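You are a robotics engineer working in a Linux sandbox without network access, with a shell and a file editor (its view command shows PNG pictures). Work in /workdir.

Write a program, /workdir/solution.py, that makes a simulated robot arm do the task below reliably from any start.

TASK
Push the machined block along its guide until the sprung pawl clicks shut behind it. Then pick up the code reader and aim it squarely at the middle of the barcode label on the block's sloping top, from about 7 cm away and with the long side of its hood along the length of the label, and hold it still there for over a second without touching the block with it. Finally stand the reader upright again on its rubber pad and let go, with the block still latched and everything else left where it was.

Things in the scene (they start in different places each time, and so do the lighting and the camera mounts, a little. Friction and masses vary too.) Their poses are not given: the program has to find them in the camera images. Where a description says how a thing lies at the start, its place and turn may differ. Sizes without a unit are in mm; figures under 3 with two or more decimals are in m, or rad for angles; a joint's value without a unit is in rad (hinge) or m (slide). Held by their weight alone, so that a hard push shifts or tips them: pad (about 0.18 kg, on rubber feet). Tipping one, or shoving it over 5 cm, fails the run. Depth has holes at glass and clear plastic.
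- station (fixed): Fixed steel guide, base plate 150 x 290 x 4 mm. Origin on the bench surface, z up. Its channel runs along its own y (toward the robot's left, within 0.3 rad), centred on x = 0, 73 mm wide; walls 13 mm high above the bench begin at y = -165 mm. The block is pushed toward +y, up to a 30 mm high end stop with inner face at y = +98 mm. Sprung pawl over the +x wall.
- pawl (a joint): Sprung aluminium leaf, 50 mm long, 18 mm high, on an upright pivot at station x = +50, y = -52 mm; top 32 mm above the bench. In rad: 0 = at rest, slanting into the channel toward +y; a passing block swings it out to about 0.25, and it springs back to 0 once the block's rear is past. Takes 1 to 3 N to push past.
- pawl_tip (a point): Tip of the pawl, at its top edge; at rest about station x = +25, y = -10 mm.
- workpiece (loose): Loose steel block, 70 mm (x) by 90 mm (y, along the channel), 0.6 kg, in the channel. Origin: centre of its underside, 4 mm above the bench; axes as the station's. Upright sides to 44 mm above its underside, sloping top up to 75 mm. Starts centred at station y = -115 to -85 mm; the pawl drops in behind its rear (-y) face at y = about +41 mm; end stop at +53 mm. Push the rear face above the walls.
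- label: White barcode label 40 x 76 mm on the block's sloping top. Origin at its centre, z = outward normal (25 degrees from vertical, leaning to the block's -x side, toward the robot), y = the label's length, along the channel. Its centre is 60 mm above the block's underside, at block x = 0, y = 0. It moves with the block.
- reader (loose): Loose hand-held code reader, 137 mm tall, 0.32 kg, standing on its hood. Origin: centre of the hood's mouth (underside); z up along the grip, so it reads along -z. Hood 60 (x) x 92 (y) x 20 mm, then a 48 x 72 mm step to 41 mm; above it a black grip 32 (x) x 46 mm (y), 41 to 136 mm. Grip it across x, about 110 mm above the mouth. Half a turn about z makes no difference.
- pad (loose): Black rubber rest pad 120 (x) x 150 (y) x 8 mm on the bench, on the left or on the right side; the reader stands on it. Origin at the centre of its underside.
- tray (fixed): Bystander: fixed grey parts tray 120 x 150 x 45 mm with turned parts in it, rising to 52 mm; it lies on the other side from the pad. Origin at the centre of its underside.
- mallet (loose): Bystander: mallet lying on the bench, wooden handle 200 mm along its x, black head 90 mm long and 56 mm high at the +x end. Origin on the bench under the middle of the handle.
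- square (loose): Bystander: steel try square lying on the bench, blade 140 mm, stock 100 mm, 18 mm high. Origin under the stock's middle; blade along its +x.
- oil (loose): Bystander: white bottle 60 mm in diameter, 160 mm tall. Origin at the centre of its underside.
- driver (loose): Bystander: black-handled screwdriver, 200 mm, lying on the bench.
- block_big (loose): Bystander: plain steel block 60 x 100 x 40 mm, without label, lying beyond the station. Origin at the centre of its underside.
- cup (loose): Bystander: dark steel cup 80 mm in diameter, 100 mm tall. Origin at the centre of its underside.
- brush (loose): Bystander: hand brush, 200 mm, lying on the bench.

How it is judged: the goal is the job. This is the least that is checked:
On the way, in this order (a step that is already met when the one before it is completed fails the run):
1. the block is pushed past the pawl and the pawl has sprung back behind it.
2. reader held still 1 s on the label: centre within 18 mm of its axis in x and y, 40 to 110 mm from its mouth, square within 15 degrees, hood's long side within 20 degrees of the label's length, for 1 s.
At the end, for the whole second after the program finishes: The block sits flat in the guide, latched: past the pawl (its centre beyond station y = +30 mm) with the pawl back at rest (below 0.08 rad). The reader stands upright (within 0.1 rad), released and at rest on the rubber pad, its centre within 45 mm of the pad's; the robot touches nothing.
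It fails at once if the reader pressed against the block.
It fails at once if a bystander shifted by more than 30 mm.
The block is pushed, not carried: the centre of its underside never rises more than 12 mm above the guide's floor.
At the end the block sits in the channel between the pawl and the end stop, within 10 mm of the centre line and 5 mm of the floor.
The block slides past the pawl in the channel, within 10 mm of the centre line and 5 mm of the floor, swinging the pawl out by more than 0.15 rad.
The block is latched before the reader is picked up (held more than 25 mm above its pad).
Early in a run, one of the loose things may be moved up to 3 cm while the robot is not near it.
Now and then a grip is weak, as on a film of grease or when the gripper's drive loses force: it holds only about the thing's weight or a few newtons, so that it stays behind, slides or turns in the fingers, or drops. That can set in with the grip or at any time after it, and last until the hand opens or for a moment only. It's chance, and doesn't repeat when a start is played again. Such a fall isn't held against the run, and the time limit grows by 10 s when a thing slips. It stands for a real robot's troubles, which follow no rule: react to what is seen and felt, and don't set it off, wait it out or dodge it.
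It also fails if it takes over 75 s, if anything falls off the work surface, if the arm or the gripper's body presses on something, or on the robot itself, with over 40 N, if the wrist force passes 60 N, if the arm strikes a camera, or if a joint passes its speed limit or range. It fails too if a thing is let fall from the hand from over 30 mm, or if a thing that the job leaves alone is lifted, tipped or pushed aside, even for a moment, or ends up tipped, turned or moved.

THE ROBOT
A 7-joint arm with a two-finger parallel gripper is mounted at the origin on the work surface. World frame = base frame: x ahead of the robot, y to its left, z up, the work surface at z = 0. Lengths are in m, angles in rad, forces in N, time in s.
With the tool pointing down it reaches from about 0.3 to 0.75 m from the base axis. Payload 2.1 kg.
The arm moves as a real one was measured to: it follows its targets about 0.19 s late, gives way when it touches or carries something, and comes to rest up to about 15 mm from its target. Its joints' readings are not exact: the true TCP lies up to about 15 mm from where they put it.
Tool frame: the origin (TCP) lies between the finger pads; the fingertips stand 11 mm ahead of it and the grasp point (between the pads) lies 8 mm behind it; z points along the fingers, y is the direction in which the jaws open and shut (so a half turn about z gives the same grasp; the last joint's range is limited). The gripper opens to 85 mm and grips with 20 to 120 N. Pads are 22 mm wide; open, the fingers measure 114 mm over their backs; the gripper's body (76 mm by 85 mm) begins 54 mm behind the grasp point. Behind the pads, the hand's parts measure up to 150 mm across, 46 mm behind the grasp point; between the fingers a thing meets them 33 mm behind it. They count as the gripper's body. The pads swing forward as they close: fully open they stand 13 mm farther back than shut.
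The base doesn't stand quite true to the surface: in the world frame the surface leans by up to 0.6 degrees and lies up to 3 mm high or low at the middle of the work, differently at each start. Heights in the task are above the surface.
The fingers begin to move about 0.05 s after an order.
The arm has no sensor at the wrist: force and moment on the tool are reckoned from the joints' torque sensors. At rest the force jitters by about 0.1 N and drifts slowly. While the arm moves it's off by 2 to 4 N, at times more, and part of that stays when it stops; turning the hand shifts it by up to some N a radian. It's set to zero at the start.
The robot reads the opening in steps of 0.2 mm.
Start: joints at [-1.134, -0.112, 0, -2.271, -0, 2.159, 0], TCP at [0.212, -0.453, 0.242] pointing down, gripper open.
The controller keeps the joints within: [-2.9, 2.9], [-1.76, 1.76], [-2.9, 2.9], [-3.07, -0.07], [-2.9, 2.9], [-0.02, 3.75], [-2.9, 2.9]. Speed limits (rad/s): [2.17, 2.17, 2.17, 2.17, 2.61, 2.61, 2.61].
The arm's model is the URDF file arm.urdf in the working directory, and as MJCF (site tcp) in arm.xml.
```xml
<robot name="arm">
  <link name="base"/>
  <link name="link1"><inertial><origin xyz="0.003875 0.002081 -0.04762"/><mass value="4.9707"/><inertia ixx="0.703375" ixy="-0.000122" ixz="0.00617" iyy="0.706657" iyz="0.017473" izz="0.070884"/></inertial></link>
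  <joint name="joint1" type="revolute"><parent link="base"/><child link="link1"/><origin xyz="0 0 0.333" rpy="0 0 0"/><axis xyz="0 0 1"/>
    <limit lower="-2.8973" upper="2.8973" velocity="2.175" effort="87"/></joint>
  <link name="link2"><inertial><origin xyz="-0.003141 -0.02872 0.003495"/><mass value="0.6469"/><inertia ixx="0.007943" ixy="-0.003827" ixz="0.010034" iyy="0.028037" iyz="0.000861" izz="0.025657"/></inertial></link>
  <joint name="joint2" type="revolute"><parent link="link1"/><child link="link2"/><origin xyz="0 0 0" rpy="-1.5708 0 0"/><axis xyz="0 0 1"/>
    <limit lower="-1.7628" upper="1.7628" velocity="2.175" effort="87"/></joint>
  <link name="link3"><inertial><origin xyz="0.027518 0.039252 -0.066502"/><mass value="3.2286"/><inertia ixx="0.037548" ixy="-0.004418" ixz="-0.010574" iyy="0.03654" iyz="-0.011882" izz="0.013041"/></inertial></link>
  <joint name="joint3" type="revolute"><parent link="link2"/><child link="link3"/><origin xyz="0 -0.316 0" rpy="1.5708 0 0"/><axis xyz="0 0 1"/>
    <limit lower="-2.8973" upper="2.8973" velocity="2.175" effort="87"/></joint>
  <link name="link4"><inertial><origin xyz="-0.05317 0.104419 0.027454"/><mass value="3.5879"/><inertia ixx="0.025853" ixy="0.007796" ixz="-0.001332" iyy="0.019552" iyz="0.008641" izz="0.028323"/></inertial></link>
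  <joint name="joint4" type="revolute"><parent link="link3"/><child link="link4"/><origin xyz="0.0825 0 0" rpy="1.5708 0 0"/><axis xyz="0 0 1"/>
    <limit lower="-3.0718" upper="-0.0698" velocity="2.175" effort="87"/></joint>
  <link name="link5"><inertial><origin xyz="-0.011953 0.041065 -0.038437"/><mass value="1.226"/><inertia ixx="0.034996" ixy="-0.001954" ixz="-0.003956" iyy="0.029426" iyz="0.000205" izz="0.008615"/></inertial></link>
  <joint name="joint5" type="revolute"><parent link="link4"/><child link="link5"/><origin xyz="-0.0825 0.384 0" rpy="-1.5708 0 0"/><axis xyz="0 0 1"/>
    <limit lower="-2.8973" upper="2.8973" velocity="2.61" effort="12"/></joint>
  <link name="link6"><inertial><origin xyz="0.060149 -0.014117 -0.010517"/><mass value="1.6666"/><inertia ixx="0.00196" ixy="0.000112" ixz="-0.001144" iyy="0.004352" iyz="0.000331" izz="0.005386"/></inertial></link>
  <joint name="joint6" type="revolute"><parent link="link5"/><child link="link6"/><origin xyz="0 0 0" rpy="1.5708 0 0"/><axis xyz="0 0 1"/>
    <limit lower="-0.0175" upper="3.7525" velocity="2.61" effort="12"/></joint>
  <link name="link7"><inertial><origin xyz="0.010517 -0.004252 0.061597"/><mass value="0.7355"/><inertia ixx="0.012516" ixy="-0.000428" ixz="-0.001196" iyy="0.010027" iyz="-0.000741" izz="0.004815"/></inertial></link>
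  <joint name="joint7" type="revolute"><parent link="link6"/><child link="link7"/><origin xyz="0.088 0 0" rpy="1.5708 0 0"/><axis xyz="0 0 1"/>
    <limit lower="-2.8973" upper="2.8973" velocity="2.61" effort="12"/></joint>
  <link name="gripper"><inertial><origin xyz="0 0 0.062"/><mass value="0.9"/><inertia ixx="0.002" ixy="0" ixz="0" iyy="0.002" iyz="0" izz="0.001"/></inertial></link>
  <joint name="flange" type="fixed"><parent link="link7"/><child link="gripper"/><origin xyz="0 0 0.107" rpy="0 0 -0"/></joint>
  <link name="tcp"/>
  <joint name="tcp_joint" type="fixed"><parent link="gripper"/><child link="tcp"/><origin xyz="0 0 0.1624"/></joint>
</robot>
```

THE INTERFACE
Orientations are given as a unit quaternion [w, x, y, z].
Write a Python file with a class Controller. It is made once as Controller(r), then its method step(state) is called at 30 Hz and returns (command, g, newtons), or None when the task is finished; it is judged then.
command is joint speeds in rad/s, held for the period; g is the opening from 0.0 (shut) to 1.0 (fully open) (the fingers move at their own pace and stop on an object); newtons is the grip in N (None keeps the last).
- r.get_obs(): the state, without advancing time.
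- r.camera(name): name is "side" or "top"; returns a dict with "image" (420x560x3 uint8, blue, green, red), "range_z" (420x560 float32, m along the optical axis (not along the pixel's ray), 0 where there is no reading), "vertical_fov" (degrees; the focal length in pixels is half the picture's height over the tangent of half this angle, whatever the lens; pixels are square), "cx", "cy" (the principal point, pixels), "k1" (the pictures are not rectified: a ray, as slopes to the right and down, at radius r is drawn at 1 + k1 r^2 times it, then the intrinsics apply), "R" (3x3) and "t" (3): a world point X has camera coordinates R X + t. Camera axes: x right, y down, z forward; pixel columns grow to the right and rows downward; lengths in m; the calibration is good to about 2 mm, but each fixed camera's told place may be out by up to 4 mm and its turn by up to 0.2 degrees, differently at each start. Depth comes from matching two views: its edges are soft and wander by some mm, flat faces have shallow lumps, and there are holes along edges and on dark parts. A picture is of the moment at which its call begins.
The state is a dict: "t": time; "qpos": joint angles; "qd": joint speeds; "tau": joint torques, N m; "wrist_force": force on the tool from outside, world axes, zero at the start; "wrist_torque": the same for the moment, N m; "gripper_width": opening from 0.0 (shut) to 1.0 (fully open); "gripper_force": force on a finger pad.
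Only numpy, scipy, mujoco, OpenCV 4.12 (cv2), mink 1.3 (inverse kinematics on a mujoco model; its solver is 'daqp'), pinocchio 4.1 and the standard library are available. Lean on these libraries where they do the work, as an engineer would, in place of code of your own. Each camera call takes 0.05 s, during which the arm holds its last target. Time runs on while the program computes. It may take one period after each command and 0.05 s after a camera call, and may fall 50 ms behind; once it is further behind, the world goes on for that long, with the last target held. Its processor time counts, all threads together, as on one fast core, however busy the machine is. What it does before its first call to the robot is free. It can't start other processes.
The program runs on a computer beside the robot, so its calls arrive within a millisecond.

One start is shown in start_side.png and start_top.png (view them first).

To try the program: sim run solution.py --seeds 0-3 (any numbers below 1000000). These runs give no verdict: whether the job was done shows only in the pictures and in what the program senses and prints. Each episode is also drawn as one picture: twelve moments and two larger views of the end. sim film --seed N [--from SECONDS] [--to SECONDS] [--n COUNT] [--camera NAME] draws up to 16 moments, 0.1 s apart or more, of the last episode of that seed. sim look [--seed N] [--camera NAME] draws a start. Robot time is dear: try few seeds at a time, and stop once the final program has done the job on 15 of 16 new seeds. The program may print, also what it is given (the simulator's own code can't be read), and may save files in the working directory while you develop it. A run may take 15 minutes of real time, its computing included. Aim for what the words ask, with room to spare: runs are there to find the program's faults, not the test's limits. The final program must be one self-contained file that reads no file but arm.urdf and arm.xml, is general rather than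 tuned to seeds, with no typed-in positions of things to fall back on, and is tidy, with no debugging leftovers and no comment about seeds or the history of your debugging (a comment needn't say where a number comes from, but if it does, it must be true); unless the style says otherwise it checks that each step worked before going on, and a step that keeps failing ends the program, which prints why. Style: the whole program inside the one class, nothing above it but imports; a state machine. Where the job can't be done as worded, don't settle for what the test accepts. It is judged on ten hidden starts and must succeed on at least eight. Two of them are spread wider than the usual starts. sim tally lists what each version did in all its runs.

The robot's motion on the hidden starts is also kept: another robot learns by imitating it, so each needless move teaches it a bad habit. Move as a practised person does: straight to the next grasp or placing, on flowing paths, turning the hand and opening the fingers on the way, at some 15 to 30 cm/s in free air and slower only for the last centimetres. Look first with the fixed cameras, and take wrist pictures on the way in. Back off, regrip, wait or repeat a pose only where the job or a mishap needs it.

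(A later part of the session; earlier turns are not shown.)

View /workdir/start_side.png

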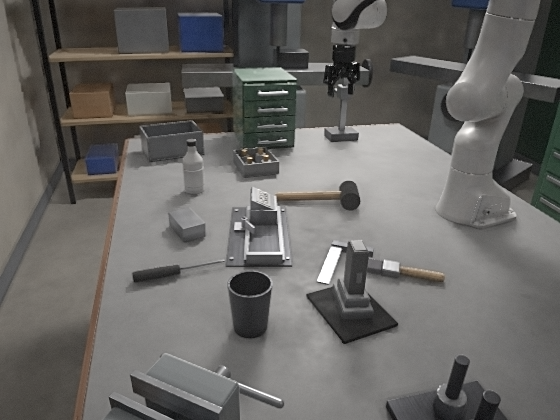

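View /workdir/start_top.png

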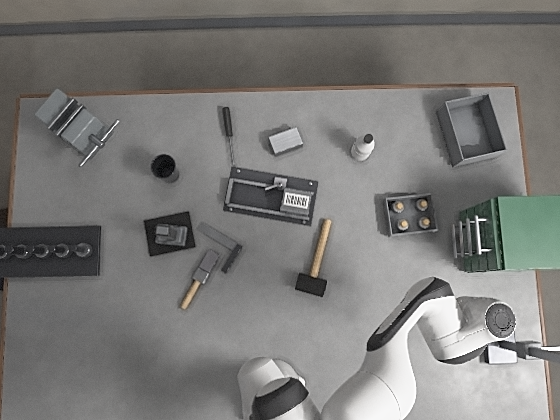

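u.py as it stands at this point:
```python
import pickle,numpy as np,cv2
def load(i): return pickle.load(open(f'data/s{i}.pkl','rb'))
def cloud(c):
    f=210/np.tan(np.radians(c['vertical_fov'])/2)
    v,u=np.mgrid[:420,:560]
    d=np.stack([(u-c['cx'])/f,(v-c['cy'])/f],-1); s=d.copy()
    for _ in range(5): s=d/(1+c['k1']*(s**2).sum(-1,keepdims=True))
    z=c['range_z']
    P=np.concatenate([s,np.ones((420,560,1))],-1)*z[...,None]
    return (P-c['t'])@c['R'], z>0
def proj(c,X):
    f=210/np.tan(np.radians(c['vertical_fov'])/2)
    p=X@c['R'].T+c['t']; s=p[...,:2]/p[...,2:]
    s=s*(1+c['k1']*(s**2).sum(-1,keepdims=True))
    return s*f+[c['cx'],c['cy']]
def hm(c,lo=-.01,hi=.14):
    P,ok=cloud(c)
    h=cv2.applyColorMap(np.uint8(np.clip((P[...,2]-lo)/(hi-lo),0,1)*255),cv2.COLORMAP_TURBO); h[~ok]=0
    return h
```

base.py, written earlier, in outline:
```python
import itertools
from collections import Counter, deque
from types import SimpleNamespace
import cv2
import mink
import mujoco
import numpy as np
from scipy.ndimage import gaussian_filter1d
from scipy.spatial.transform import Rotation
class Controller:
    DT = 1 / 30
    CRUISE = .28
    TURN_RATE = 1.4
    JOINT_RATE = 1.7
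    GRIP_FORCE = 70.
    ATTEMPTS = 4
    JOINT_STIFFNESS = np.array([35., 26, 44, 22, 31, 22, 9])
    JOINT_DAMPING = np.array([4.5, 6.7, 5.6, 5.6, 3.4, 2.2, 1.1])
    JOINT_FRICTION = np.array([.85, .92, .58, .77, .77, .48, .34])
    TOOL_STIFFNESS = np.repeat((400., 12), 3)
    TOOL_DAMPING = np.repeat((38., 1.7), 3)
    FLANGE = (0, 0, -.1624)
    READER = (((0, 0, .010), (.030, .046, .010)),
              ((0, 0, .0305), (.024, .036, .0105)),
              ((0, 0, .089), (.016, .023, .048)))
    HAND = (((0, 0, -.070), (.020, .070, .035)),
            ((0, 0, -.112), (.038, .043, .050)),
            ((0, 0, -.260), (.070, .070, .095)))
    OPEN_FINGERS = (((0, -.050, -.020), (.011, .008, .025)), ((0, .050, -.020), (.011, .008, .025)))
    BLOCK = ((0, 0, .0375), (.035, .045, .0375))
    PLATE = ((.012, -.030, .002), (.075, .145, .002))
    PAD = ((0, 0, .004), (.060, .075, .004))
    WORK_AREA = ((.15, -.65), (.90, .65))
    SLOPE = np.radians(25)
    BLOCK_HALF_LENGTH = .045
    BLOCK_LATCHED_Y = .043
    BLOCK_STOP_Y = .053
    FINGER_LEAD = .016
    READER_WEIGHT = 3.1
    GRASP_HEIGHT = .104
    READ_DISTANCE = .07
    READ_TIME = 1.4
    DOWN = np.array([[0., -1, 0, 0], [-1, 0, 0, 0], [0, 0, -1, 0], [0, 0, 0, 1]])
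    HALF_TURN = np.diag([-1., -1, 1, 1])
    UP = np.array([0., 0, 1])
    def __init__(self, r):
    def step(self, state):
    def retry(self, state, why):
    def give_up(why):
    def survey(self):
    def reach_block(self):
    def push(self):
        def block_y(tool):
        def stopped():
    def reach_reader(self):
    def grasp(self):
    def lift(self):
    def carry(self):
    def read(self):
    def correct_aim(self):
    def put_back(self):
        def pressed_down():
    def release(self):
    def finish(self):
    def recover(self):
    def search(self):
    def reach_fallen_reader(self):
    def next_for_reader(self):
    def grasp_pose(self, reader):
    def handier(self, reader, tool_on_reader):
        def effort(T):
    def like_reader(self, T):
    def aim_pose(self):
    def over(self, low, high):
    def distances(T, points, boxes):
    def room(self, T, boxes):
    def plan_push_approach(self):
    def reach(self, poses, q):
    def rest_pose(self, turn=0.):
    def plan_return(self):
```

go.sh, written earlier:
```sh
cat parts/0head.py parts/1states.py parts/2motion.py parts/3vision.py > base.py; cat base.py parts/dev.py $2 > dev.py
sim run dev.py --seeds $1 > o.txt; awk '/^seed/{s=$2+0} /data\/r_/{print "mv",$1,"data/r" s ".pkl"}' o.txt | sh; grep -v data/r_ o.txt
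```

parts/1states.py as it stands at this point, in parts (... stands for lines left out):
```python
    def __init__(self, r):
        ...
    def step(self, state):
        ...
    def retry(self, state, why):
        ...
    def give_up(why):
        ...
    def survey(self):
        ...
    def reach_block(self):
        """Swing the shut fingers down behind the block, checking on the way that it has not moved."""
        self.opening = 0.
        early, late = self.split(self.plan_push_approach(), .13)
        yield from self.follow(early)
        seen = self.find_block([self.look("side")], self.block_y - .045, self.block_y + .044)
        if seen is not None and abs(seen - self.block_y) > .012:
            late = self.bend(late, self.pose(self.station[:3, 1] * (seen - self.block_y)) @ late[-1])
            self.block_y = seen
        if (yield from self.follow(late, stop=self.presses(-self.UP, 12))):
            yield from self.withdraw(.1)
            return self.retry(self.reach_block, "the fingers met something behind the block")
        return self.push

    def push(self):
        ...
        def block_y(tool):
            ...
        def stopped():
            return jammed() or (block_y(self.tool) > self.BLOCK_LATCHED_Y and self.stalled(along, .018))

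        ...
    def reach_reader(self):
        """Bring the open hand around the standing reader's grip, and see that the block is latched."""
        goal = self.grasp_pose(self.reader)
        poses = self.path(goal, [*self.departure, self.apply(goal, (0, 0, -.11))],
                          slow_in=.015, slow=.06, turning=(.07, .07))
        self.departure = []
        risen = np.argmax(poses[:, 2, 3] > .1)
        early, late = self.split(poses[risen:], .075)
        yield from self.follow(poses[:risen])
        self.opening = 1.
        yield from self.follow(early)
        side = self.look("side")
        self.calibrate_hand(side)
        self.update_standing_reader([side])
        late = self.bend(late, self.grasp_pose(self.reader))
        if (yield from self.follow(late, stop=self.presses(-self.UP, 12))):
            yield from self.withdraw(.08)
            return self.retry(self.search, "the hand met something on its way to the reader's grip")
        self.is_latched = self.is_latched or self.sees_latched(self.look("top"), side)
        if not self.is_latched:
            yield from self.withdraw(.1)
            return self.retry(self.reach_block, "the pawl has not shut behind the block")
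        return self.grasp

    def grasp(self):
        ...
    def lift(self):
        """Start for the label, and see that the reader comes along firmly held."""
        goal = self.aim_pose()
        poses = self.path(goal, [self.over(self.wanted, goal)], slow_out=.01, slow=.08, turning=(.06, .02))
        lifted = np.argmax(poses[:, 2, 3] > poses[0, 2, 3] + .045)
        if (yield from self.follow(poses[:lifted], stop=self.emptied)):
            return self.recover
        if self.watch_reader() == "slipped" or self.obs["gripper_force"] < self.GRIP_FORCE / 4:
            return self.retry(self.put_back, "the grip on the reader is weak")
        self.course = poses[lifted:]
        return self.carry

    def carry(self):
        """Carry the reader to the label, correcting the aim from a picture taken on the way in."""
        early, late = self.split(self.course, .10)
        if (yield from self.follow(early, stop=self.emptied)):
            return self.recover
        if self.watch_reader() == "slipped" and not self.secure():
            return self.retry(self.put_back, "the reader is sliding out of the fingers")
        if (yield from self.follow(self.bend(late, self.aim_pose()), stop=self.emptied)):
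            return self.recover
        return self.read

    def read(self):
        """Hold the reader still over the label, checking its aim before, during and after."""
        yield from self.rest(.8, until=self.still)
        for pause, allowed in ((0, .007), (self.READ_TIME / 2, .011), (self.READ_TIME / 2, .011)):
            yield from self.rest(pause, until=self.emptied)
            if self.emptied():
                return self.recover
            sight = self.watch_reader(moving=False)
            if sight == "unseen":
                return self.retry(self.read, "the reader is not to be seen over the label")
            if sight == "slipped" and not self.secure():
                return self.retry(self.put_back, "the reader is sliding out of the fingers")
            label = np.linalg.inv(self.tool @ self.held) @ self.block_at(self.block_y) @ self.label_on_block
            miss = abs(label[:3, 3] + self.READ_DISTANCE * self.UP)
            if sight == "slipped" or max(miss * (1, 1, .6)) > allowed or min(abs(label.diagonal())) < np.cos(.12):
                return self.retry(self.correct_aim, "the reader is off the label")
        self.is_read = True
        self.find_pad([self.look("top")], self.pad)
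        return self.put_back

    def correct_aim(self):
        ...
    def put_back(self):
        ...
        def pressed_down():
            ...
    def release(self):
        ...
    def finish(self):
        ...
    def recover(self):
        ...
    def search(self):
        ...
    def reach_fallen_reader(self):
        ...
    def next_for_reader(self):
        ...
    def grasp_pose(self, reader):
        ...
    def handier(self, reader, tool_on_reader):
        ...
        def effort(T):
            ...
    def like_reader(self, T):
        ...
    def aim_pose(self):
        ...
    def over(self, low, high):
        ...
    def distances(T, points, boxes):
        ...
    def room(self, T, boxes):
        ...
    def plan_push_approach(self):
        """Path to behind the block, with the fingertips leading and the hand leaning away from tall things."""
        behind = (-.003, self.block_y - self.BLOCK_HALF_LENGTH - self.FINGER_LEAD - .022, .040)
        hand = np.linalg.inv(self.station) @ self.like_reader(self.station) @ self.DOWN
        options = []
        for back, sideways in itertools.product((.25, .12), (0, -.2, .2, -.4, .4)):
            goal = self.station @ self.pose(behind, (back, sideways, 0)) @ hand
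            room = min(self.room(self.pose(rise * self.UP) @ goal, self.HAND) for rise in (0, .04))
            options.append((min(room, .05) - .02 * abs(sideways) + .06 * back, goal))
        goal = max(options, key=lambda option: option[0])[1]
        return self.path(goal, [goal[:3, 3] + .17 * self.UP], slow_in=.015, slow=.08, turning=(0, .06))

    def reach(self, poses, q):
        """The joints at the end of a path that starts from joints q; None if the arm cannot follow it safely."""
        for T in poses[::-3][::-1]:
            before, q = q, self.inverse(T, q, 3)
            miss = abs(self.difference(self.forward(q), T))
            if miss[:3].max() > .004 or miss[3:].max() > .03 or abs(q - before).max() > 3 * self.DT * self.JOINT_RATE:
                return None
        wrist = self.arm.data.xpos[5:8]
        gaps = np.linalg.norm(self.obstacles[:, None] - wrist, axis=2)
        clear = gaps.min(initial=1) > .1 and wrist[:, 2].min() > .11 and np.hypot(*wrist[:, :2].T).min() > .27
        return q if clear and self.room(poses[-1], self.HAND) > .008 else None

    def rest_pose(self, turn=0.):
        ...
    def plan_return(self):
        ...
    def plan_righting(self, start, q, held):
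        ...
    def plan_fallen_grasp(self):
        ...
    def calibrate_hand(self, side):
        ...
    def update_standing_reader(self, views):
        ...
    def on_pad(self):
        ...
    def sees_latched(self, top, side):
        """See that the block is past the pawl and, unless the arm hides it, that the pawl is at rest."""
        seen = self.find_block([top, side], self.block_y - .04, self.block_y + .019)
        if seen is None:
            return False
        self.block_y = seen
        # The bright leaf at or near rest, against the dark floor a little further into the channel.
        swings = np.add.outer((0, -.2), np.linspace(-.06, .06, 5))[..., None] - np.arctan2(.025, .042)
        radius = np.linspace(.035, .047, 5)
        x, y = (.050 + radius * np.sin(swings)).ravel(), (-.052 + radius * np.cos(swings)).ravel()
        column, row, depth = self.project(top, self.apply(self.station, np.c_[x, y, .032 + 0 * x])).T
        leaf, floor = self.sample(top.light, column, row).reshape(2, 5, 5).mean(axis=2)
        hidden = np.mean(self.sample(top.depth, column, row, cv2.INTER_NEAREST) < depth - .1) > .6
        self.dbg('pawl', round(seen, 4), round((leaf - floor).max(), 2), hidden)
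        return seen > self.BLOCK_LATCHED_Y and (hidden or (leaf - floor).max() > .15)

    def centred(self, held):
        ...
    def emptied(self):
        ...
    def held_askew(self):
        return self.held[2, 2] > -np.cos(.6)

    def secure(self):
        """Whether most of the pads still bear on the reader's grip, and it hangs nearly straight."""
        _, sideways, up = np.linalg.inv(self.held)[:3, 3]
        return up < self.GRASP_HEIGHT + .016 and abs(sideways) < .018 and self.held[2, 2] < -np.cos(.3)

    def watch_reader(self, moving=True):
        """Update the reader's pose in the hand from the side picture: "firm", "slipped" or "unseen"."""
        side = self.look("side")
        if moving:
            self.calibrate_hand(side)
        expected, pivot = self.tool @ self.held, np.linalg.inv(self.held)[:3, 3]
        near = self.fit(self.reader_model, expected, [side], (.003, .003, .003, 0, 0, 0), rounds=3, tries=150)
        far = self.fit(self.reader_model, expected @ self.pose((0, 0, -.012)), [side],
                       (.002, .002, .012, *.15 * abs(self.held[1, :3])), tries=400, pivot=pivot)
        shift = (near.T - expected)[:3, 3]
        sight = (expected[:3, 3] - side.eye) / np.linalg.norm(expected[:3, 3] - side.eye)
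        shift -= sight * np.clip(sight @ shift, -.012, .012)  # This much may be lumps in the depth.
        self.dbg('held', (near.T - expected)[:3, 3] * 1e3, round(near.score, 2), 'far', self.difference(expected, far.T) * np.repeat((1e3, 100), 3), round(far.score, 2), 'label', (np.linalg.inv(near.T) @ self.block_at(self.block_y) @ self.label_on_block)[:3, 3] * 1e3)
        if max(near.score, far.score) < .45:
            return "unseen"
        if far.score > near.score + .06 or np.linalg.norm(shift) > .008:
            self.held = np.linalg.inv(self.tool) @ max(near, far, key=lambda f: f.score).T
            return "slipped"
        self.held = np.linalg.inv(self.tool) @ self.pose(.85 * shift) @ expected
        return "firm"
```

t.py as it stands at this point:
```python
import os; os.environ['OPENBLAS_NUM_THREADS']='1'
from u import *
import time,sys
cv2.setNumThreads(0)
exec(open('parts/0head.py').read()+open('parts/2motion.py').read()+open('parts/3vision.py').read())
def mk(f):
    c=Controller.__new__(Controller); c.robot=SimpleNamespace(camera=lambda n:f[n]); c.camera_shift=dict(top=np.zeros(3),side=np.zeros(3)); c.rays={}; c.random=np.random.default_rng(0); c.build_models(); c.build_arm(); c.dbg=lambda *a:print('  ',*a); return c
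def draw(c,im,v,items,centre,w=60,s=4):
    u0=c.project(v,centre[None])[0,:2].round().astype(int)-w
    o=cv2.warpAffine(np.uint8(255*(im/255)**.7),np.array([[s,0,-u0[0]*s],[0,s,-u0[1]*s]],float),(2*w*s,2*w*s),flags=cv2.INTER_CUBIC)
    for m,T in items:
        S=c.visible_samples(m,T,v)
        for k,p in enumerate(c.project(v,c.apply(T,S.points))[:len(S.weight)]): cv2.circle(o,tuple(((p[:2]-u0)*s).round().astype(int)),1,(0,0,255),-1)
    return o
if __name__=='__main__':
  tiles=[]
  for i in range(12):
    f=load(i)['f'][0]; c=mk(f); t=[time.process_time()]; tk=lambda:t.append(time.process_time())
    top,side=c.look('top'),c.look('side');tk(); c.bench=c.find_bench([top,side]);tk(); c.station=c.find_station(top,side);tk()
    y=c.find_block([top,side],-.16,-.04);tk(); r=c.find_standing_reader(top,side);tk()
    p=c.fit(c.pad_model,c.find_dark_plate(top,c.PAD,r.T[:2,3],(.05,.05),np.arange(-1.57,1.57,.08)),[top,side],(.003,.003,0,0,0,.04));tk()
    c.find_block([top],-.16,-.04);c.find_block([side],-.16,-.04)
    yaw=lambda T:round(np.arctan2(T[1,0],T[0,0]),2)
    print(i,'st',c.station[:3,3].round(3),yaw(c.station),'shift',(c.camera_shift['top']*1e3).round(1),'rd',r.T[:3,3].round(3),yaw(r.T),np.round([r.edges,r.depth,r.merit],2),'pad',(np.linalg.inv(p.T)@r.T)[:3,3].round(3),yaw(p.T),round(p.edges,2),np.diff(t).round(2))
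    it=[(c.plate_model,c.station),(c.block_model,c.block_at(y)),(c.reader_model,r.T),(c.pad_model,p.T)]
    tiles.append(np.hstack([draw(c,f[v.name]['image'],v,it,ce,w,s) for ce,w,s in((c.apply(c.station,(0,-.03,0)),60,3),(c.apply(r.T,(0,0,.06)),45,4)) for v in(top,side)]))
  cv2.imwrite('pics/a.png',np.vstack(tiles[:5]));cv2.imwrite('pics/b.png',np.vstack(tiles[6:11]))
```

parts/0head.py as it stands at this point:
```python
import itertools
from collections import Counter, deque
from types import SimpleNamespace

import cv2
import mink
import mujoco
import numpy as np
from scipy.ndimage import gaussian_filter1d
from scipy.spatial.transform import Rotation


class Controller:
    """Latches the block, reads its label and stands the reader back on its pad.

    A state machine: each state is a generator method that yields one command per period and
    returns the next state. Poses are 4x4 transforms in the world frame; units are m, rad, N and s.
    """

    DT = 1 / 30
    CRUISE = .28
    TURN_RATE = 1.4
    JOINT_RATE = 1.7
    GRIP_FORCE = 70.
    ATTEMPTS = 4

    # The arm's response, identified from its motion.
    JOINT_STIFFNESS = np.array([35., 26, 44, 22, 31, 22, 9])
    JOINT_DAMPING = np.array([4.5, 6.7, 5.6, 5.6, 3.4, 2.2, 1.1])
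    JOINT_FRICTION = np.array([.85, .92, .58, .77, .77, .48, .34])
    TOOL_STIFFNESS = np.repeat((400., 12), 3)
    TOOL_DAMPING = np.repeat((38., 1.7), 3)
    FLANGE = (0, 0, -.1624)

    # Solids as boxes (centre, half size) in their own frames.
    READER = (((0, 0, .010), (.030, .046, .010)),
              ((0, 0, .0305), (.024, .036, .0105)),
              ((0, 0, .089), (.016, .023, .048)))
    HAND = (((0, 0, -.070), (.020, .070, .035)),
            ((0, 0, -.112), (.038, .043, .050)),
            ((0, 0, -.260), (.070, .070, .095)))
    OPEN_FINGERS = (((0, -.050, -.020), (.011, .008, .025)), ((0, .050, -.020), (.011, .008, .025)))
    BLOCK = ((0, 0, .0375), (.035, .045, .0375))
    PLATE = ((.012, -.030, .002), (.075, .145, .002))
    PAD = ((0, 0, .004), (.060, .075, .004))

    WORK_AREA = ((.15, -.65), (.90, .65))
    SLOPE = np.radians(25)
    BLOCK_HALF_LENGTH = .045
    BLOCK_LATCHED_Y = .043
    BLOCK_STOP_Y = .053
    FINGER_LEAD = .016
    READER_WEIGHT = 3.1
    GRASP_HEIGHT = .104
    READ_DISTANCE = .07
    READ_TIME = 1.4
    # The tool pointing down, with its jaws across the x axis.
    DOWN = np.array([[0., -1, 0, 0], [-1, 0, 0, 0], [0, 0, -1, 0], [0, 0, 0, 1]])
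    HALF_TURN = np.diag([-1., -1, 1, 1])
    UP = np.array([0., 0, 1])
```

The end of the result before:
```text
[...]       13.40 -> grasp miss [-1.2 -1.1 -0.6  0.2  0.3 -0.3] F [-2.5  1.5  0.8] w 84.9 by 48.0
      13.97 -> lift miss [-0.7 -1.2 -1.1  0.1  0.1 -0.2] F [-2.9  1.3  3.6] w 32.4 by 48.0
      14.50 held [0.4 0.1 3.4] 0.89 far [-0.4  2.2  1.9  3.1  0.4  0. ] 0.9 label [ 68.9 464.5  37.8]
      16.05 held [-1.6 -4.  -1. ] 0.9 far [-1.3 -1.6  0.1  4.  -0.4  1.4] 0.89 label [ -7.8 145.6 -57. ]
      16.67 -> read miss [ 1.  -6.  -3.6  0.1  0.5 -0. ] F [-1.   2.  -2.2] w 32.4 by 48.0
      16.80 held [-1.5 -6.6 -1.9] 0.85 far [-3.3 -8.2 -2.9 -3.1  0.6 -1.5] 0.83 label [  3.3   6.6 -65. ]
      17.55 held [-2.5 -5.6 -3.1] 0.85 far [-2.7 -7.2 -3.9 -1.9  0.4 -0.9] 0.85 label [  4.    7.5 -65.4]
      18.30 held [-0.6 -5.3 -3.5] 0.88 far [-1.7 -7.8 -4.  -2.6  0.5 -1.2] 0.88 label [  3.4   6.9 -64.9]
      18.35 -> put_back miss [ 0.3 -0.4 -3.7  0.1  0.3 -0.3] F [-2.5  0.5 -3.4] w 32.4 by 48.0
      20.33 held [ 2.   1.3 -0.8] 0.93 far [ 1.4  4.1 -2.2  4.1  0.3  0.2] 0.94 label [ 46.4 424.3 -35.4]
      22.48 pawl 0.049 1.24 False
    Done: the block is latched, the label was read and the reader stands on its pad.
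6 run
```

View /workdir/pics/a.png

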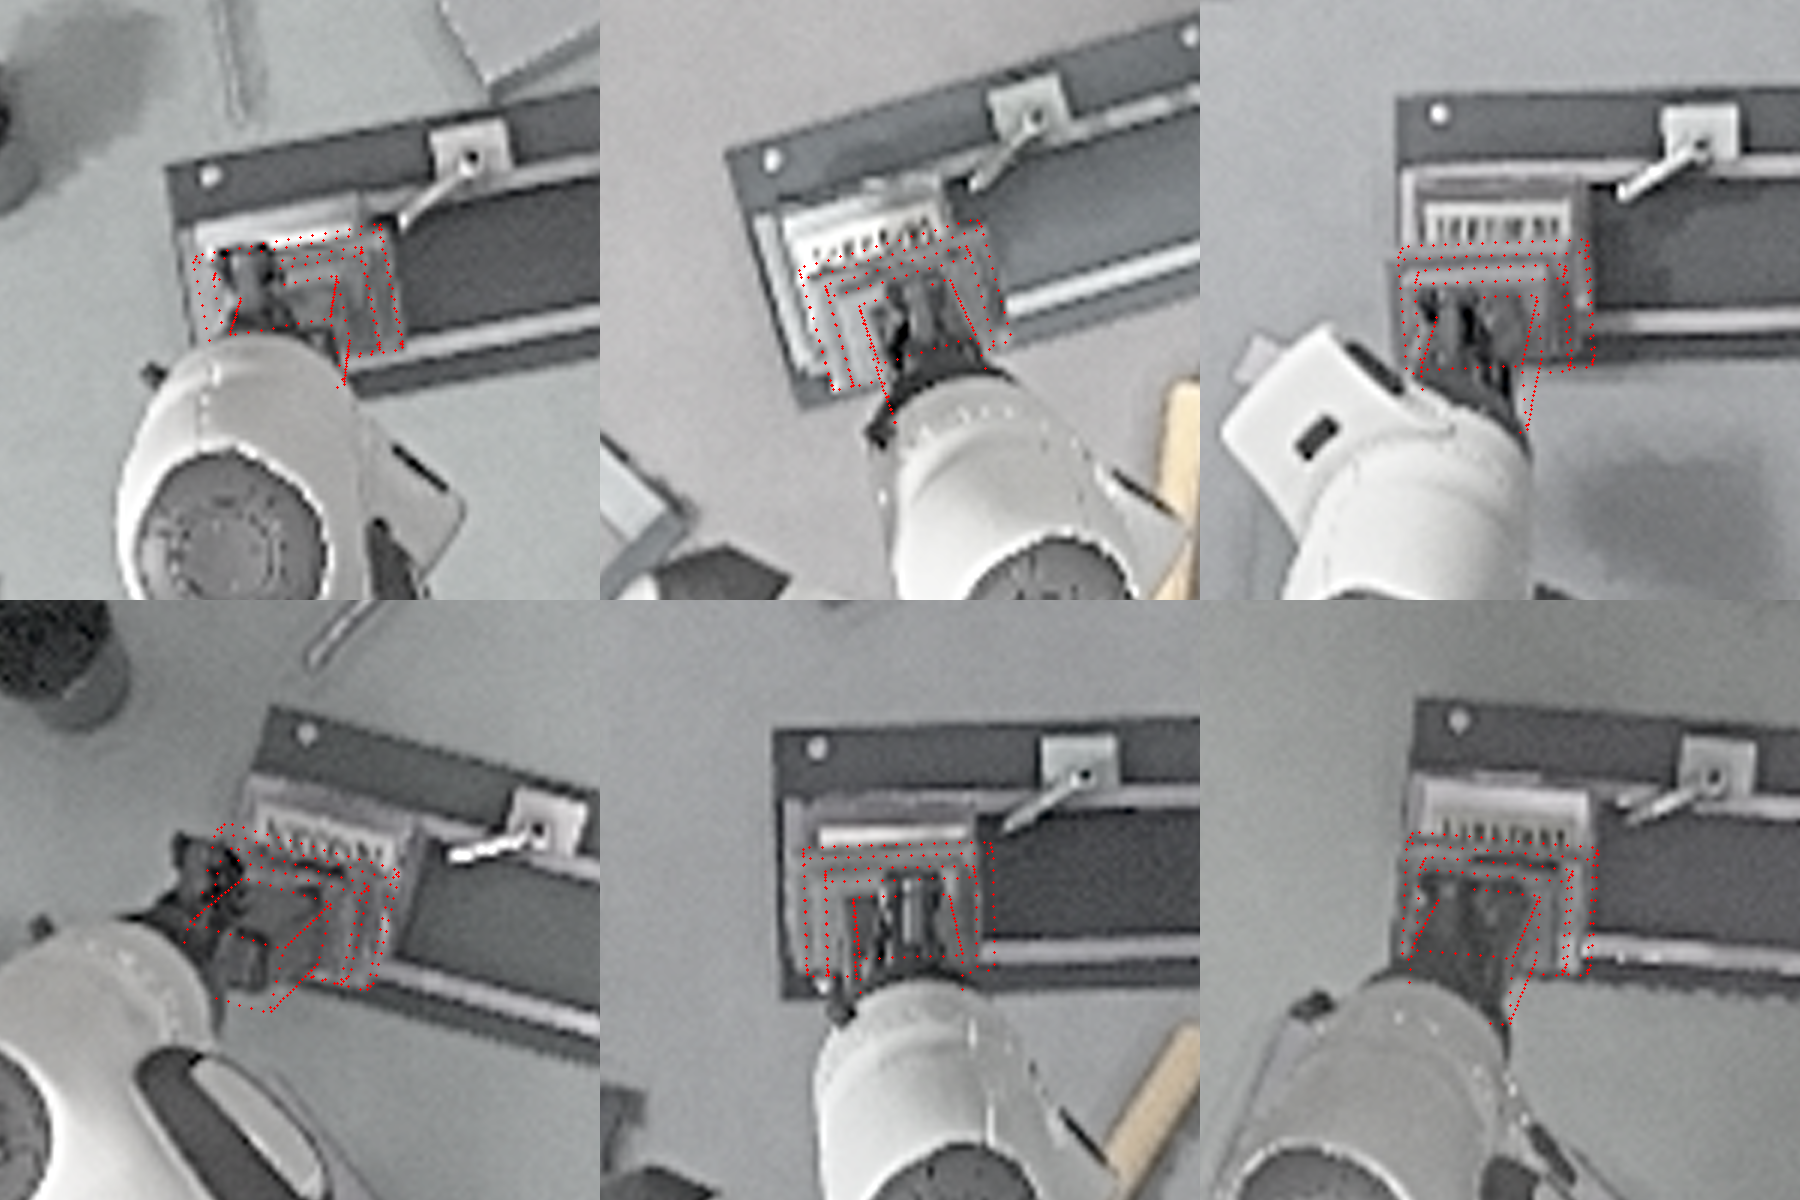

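```bash
cd /workdir; python - <<'E'
s=open('parts/1states.py').read()
a=s.index('    def watch_reader')
s=s[:a]+'''    def watch_reader(self, *views):
        """Update the reader's pose in the hand from pictures; returns "firm", "slipped" or "unseen"."""
        expected, pivot = self.tool @ self.held, np.linalg.inv(self.held)[:3, 3]
        near = self.fit(self.reader_model, expected, views, (.003, .003, .003, 0, 0, 0), rounds=4, tries=150)
        far = self.fit(self.reader_model, expected @ self.pose((0, 0, -.015)), views,
                       (.002, .002, .012, *.15 * abs(self.held[1, :3])), tries=400, pivot=pivot)
        shift = (near.T - expected)[:3, 3]
        if len(views) == 1:
            sight = (expected[:3, 3] - views[0].eye) / np.linalg.norm(expected[:3, 3] - views[0].eye)
            shift -= sight * np.clip(sight @ shift, -.012, .012)  # This much may be lumps in the depth.
        self.dbg('held', (near.T - expected)[:3, 3] * 1e3, round(near.merit, 2), 'far', self.difference(expected, far.T) * np.repeat((1e3, 100), 3), round(far.merit, 2), 'label', (np.linalg.inv(near.T) @ self.block_at(self.block_y) @ self.label_on_block)[:3, 3] * 1e3)
        if max(near.score, far.score) < .45:
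            return "unseen"
        if far.merit > near.merit + .04 and np.linalg.norm((far.T - expected)[:3, 3] * (.6, .6, 1)) > .009:
            self.held = np.linalg.inv(self.tool) @ far.T
            return "slipped"
        self.held = np.linalg.inv(self.tool) @ self.pose(shift) @ expected
        return "slipped" if shift[2] < -.009 else "firm"

'''
s=s.replace('if self.watch_reader() == "slipped" or self.obs','if self.watch_reader(self.look("side")) == "slipped" or self.obs')
s=s.replace('''        if self.watch_reader() == "slipped" and not self.secure():''','''        side = self.look("side")
        self.calibrate_hand(side)
        if self.watch_reader(side) == "slipped" and not self.secure():''')
s=s.replace('''            sight = self.watch_reader(moving=False)''','''            top = self.look("top")
            sight = self.watch_reader(top, self.look("side"))''').replace('self.find_pad([self.look("top")], self.pad)','self.find_pad([top], self.pad)')
s=s.replace("            self.watch_reader()\n",'            self.watch_reader(self.look("side"))\n')
s=s.replace("block_y(self.tool) > self.BLOCK_LATCHED_Y and","block_y(self.tool) > self.BLOCK_LATCHED_Y - .005 and")
s=s.replace('''        self.block_y = seen
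        # The''','''        self.block_y = self.BLOCK_STOP_Y if seen > self.BLOCK_STOP_Y - .007 else seen
        # The''')
s=s.replace("((0, .007), (self.READ_TIME / 2, .011), (self.READ_TIME / 2, .011))","((0, .008), (self.READ_TIME / 2, .012), (self.READ_TIME / 2, .012))")
open('parts/1states.py','w').write(s)
E
sed -i 's/READ_TIME = 1.4/READ_TIME = 1.2/' parts/0head.py
cat parts/0head.py parts/1states.py parts/2motion.py parts/3vision.py > base.py
cat > f.py <<'E'
import os; os.environ['OPENBLAS_NUM_THREADS']='1'
from u import *; import base,time
from types import SimpleNamespace
from multiprocessing import Pool
base.Controller.dbg=lambda *a:None
def start(i):
    d=load(i); c=base.Controller(SimpleNamespace(camera=lambda n:d['f'][0][n],get_obs=lambda:d['st'])); c.step(d['st']); c.step(d['st']); return c
def one(i):
    c=start(i); out=[]; rg=np.random.default_rng(i)
    P=c.plan_push_approach(); s='%d lean %s room %.3f |'%(i,c.attitude(P[-1]).round(2),min(c.room(T,c.HAND) for T in P))
    for yaw in np.arange(8)*np.pi/4:
        for _ in range(300):
            u=rg.random(); p=u*c.pad[:2,3]+(1-u)*c.station[:2,3]+rg.normal(size=2)*.04
            R=c.pose((*p,.026),(0,0,yaw))@c.pose(turn=(0,1.69,0))@c.pose((0,0,-.055))
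            if c.room(R,c.READER)>.015: break
        c.reader=R; b=np.arctan2(p[1],p[0]); b+=-.9 if b>-.2 else .9
        c.wanted=c.pose(turn=(0,0,b))@c.pose((.42,0,.32),(np.pi,0,0)); c.joints=c.inverse(c.wanted,np.array([b,-.3,0,-2.3,0,2,0]),30)
        t=time.process_time(); r=c.plan_fallen_grasp(); s+=' %s(%.1f)'%('ok' if r is not None else 'NO',time.process_time()-t)
    return s
if __name__=='__main__': print('\n'.join(Pool(4).map(one,range(12))))
E
python f.py
```

```text
0 lean [ 0.25  0.05 -1.39] room 0.036 | ok(0.2) ok(0.3) ok(0.2) ok(0.4) ok(0.2) ok(0.1) ok(0.1) ok(0.3)
1 lean [ 0.24  0.08 -1.3 ] room 0.039 | ok(0.1) ok(0.1) ok(0.1) NO(0.3) ok(0.1) ok(0.2) ok(0.3) NO(0.5)
2 lean [ 0.25 -0.07  1.32] room 0.037 | ok(0.2) ok(0.1) ok(0.0) ok(0.1) ok(0.3) ok(0.2) ok(0.1) ok(0.0)
3 lean [0.25 0.01 1.63] room 0.040 | ok(0.1) ok(0.1) ok(0.1) ok(0.0) ok(0.1) ok(0.2) ok(0.1) ok(0.0)
4 lean [ 0.24 -0.05 -1.83] room 0.035 | ok(0.3) ok(0.1) ok(0.2) ok(0.1) ok(0.2) ok(0.2) ok(0.5) ok(0.5)
5 lean [ 0.26  0.01 -1.55] room 0.036 | ok(0.2) NO(0.6) ok(0.1) ok(0.1) ok(0.4) ok(0.2) ok(0.1) ok(0.0)
6 lean [ 0.25 -0.01 -1.65] room 0.035 | ok(0.1) ok(0.2) ok(0.1) ok(0.1) ok(0.1) ok(0.4) ok(0.2) ok(0.1)
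7 lean [ 0.26 -0.02 -1.61] room 0.037 | NO(0.0) ok(0.2) ok(0.1) ok(0.1) ok(0.1) ok(0.3) ok(0.1) ok(0.3)
8 lean [ 0.25  0.03 -1.45] room 0.041 | ok(0.2) ok(0.2) ok(0.1) ok(0.2) ok(0.5) ok(0.3) ok(0.1) ok(0.1)
9 lean [ 0.24 -0.06 -1.86] room 0.034 | ok(0.1) NO(0.2) ok(0.2) ok(0.0) ok(0.3) NO(0.3) ok(0.2) ok(0.2)
10 lean [ 0.25 -0.05 -1.79] room 0.037 | NO(0.8) ok(0.2) ok(0.1) NO(0.7) ok(0.1) ok(0.3) ok(0.1) NO(0.5)
11 lean [ 0.28 -0.16 -1.4 ] room 0.016 | NO(0.3) ok(0.1) ok(0.1) ok(0.1) ok(0.3) ok(0.1) ok(0.1) ok(0.1)
```

```bash
cd /workdir; python - <<'E'
s=open('parts/1states.py').read()
a=s.index('        options = []\n        for back, sideways');b=s.index('    def reach(self')
s=s[:a]+'''        tall = self.obstacles[self.obstacles[:, 2] > .095]
        options = []
        for (back, sideways), height in itertools.product(
                ((.25, 0), (.25, -.2), (.25, .2), (.2, -.4), (.2, .4), (.12, 0)), (.17, .23)):
            goal = self.station @ self.pose(behind, (back, sideways, 0)) @ hand
            poses = self.path(goal, [goal[:3, 3] + height * self.UP], slow_in=.015, slow=.08, turning=(0, .08))
            room = min(self.distances(T, tall, self.HAND + self.SHUT_FINGERS).min(initial=1) for T in poses[::4])
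            if room > .04:
                return poses
            options.append((room, poses))
        return max(options, key=lambda option: option[0])[1]

'''+s[b:]
open('parts/1states.py','w').write(s)
E
sed -i 's/^    OPEN_FINGERS/    SHUT_FINGERS = (((0, 0, -.012), (.011, .015, .023)),)\n&/' parts/0head.py
cat parts/0head.py parts/1states.py parts/2motion.py parts/3vision.py > base.py; python f.py | cut -d'|' -f1
cat > parts/inj.py <<'E'
Logged = Controller
class Controller(Logged):
    t0=None
    def step(s, st):
        out=super().step(st)
        if out is None: return None
        if s.name==WHERE and s.t0 is None: s.t0=st['t']+AFTER
        if s.t0 and s.t0<=st['t']<s.t0+FOR: return out[0],.40,out[2]
        return out
E
inj(){ (echo "WHERE,AFTER,FOR='$2',$3,$4"; cat parts/inj.py) > parts/inj1.py; sh go.sh $1 parts/inj1.py | awk '/^seed|peaks/{print} /-> lift/{p=1} p' | sed 's/ miss \[.*F/ F/'; }
inj 0 lift 0 1.0; inj 2 carry 0.6 0.5; inj 1 carry 0.6 0.06
```

```text
0 lean [ 0.25  0.05 -1.39] room 0.036 
1 lean [ 0.24  0.08 -1.3 ] room 0.039 
2 lean [ 0.25 -0.07  1.32] room 0.037 
3 lean [0.25 0.01 1.63] room 0.040 
4 lean [ 0.24 -0.05 -1.83] room 0.035 
5 lean [ 0.26  0.01 -1.55] room 0.036 
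6 lean [ 0.25 -0.01 -1.65] room 0.035 
7 lean [ 0.26 -0.02 -1.61] room 0.037 
8 lean [ 0.25  0.03 -1.45] room 0.041 
9 lean [ 0.24 -0.06 -1.86] room 0.034 
10 lean [ 0.25 -0.05 -1.79] room 0.037 
11 lean [ 0.26 -0.36 -1.4 ] room 0.023 
seed 0: ran (23.31 s, 0.47 s of it while the program computed)
  peaks (forces smoothed over 0.04 s; joint_speed as a share of its limit): {'wrist_N': 11.44, 'joint_speed': 0.31}
      9.93 -> lift F [ 3.2 -2.6  2.1] w 31.2 by 53.0
      10.46 held [ -5.5   1.  -11.2] 0.59 far [ -1.    2.7 -26.1   3.   -1.2   0. ] 0.74 label [-44.3 495.9  41.8]
    10.5 s: the grip on the reader is weak; trying again
      10.46 -> put_back F [ 2.7 -0.  -4.2] w 34.1 by 53.0
      10.54 -> release F [ 1.6 -1.7 -1.7] w 34.1 by 53.0
      11.91 -> reach_reader F [ 3.4 -0.5 -0.2] w 84.9 by 53.0
      12.29 hand [ 2.4  3.7 -4.7]
      13.11 -> grasp F [ 2.2 -0.5  0.2] w 84.9 by 53.0
      13.68 -> lift F [ 1.9 -3.1 -0.3] w 31.2 by 53.0
      14.21 held [-4.4 -1.8  2.4] 0.8 far [-4.9 -2.4  3.4 -2.2  0.9  0. ] 0.81 label [-41.6 492.1  36.6]
      14.21 -> carry F [ 1.5 -0.2 -7.5] w 31.2 by 53.0
      15.69 held [ 3.4 -7.1 -1.5] 0.84 far [ 3.5 -6.2 -1.4  0.5  0.   0.2] 0.84 label [ 46.3 154.4 -84.2]
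      16.31 -> read F [-1.5  0.6 -3.3] w 31.2 by 53.0
      16.49 held [-0.2 -6.9 -0.4] 0.72 far [ 0.5 -7.3  1.  -2.8 -0.5 -1.3] 0.72 label [  5.    7.2 -66.5]
      17.19 held [1.4 1.  1.1] 0.71 far [ 1.2 -0.4  1.3 -2.7 -0.5 -1.3] 0.71 label [  3.1   7.6 -66.8]
      17.89 held [-0.3  0.3  0.2] 0.71 far [-0.8 -1.2 -0.2 -1.5 -0.3 -0.7] 0.71 label [  3.3   7.3 -67. ]
      17.89 -> put_back F [-0.6 -0.3 -5.2] w 31.2 by 53.0
      19.81 held [ 0.7  3.9 -1.7] 0.8 far [ 0.2  3.1 -2.  -1.6  0.5 -0. ] 0.8 label [-16.9 450.  -42.1]
      20.76 -> release F [1.9 0.3 5.8] w 31.2 by 53.0
      21.73 -> finish F [ 1.7 -1.1 -0.2] w 84.9 by 53.0
      21.96 pawl 0.052 1.59 False
    Done: the block is latched, the label was read and the reader stands on its pad.
      21.96 -> None F [ 2.4 -1.6 -0.2] w 84.9 by 53.0
seed 0 drawn, picture: /workdir/pics/film_29_0.png
seed 0 drawn, picture: /workdir/pics/film_29_0.png
1 run
seed 2: ran (34.95 s, 0.93 s of it while the program computed)
  peaks (forces smoothed over 0.04 s; joint_speed as a share of its limit): {'wrist_N': 14.54, 'joint_speed': 0.65}
      9.61 -> lift F [-3.3 -0.2  2.5] w 31.4 by 53.0
      10.14 held [-2.3  1.9 -0.5] 0.86 far [-2.4  1.6 -0.4 -0.5  0.2 -0. ] 0.87 label [-306.9  392.7   36.6]
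      10.14 -> carry F [-1.4  0.8 -6.2] w 31.4 by 53.0
      11.39 -> recover F [-1.7  2.3  0.2] w 23.3 by 53.0
    11.8 s: the reader slipped from the fingers; trying again
      11.82 -> search F [ 0.9 -0.3  1. ] w 70.5 by 53.0
      14.09 -> reach_fallen_reader F [-0.5  0.4 -1.6] w 84.9 by 53.0
      18.27 -> grasp F [1.8 0.8 1.8] w 84.9 by 53.0
      18.77 -> put_back F [ 0.5 -0.5 -1.7] w 44.1 by 53.0
      20.67 held [-3.8 -6.8 -1.5] 0.67 far [-3.4 -6.7 -1.4 -0.5 -0.4  0. ] 0.69 label [ 440.2 -169.3   40.2]
      21.52 -> release F [-2.7 -2.   6.5] w 44.1 by 53.0
      22.42 -> reach_reader F [-1.9 -1.5 -0.2] w 84.9 by 53.0
      23.83 hand [ 1.   3.2 -5.8]
      24.82 -> grasp F [-2.1 -0.6  0.8] w 84.9 by 53.0
      25.38 -> lift F [-0.5 -0.5  1.2] w 31.2 by 53.0
      25.92 held [-0.6  0.9 -0.5] 0.78 far [-1.3  0.1 -1.1 -0.6  0.9  0. ] 0.8 label [-464.8  146.9   36.1]
      25.92 -> carry F [ 1.8 -0.7 -5. ] w 31.2 by 53.0
      27.37 held [-0.4  3.4  1.7] 0.7 far [ 1.1  5.8  0.6  4.3 -2.1  1.6] 0.7 label [-96.7 112.6 -89.3]
      27.98 -> read F [-0.7 -0.  -3.2] w 31.2 by 53.0
      28.17 held [ 0.5  1.6 -0. ] 0.68 far [-0.2  1.9 -0.4 -0.2  0.  -0.1] 0.69 label [ -0.4   0.4 -67.3]
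      28.87 held [0.1 0.5 0.3] 0.66 far [ 0.  -0.1  2.2 -2.2  0.6 -1.1] 0.66 label [ -0.4   1.7 -67.7]
      29.57 held [-0.  -0.   0.2] 0.67 far [-0.3 -0.7  2.2 -2.4  0.6 -1.2] 0.68 label [ -0.3   1.6 -67.8]
      29.57 -> put_back F [-0.9 -0.  -2.8] w 31.2 by 53.0
      31.45 held [-0.9  0.2 -0.1] 0.66 far [-1.8 -2.7 -0.3 -4.5  1.8 -0.2] 0.67 label [-280.   349.6  -48.8]
      32.40 -> release F [-2.9 -0.6  6.6] w 31.2 by 53.0
      33.37 -> finish F [-1.9 -0.4 -2.1] w 84.9 by 53.0
      33.60 pawl 0.052 1.33 False
    Done: the block is latched, the label was read and the reader stands on its pad.
      33.60 -> None F [-2.1  1.6 -1.4] w 84.9 by 53.0
seed 2 drawn, picture: /workdir/pics/film_30_2.png
seed 2 drawn, picture: /workdir/pics/film_30_2.png
1 run
seed 1: ran (24.02 s, 0.29 s of it while the program computed)
  peaks (forces smoothed over 0.04 s; joint_speed as a share of its limit): {'wrist_N': 11.91, 'joint_speed': 0.31}
      8.81 -> lift F [-1.2  2.5  3. ] w 31.2 by 53.0
      9.34 held [0.2 0.9 0.3] 0.8 far [ 1.2 -1.   0.5 -2.8 -0.8  0. ] 0.8 label [217.9 336.3  36.7]
      9.34 -> carry F [ 0.3  0.4 -3.8] w 31.2 by 53.0
      10.49 held [-1.5 -4.9  0.5] 0.64 far [  2.5   1.7 -21.8   4.    1.1   1.2] 0.82 label [ 79.4 132.1 -90.4]
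    10.5 s: the reader is sliding out of the fingers; trying again
      10.49 -> put_back F [-0.1  0.4 -1.8] w 30.7 by 53.0
      11.54 held [2.2 2.  0.5] 0.72 far [ 2.4  0.1 -1.1 -1.8 -0.5 -0.1] 0.72 label [173.9 268.8 -45. ]
      12.46 -> release F [-2.5  0.9  9. ] w 30.7 by 53.0
      13.43 -> reach_reader F [1.5 1.5 0.7] w 84.9 by 53.0
      13.74 hand [-2.7  5.6 -5. ]
      14.59 -> grasp F [1.3 2.8 0.2] w 84.9 by 53.0
      15.16 -> lift F [-0.2  0.7  1.7] w 31.2 by 53.0
      15.69 held [-0.2 -1.7  0.1] 0.78 far [ 0.3 -1.7  0.9 -0.4 -0.1  0. ] 0.8 label [212.9 327.5  37.6]
      15.69 -> carry F [ 0.2  0.9 -5.1] w 31.2 by 53.0
      16.81 held [-0.2 -0.9  0.9] 0.84 far [ 0.1 -2.7  1.7 -1.9 -0.5 -0.6] 0.84 label [ 74.8 126.4 -89.8]
      17.39 -> read F [-0.7  1.3 -2.2] w 31.2 by 53.0
      17.57 held [-2.  -2.3 -1.9] 0.71 far [-2.6 -3.3 -1.8 -1.9 -0.5 -0.9] 0.7 label [  5.2   1.9 -68.3]
      18.27 held [-0.6 -0.6 -0.1] 0.72 far [-0.6 -1.2 -0.3 -1.5 -0.4 -0.7] 0.73 label [  6.2   3.2 -68.6]
      18.98 held [-0.3 -0.1 -0. ] 0.72 far [ 0.2 -0.8  0.4 -2.1 -0.6 -1. ] 0.73 label [  6.5   3.3 -68.7]
      18.98 -> put_back F [-1.1  1.  -2.8] w 31.2 by 53.0
      20.49 held [ 5.9  3.3 -0.2] 0.76 far [ 5.6  2.3 -0.8 -3.5 -1.  -0.2] 0.77 label [180.5 288.4 -50.1]
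      21.48 -> release F [-3.1  4.4 10. ] w 31.2 by 53.0
      22.44 -> finish F [-0.1 -0.2  1. ] w 84.9 by 53.0
      22.68 pawl 0.052 1.21 False
    Done: the block is latched, the label was read and the reader stands on its pad.
      22.68 -> None F [-0.8  1.9  0.2] w 84.9 by 53.0
seed 1 drawn, picture: /workdir/pics/film_31_1.png
seed 1 drawn, picture: /workdir/pics/film_31_1.png
1 run
```

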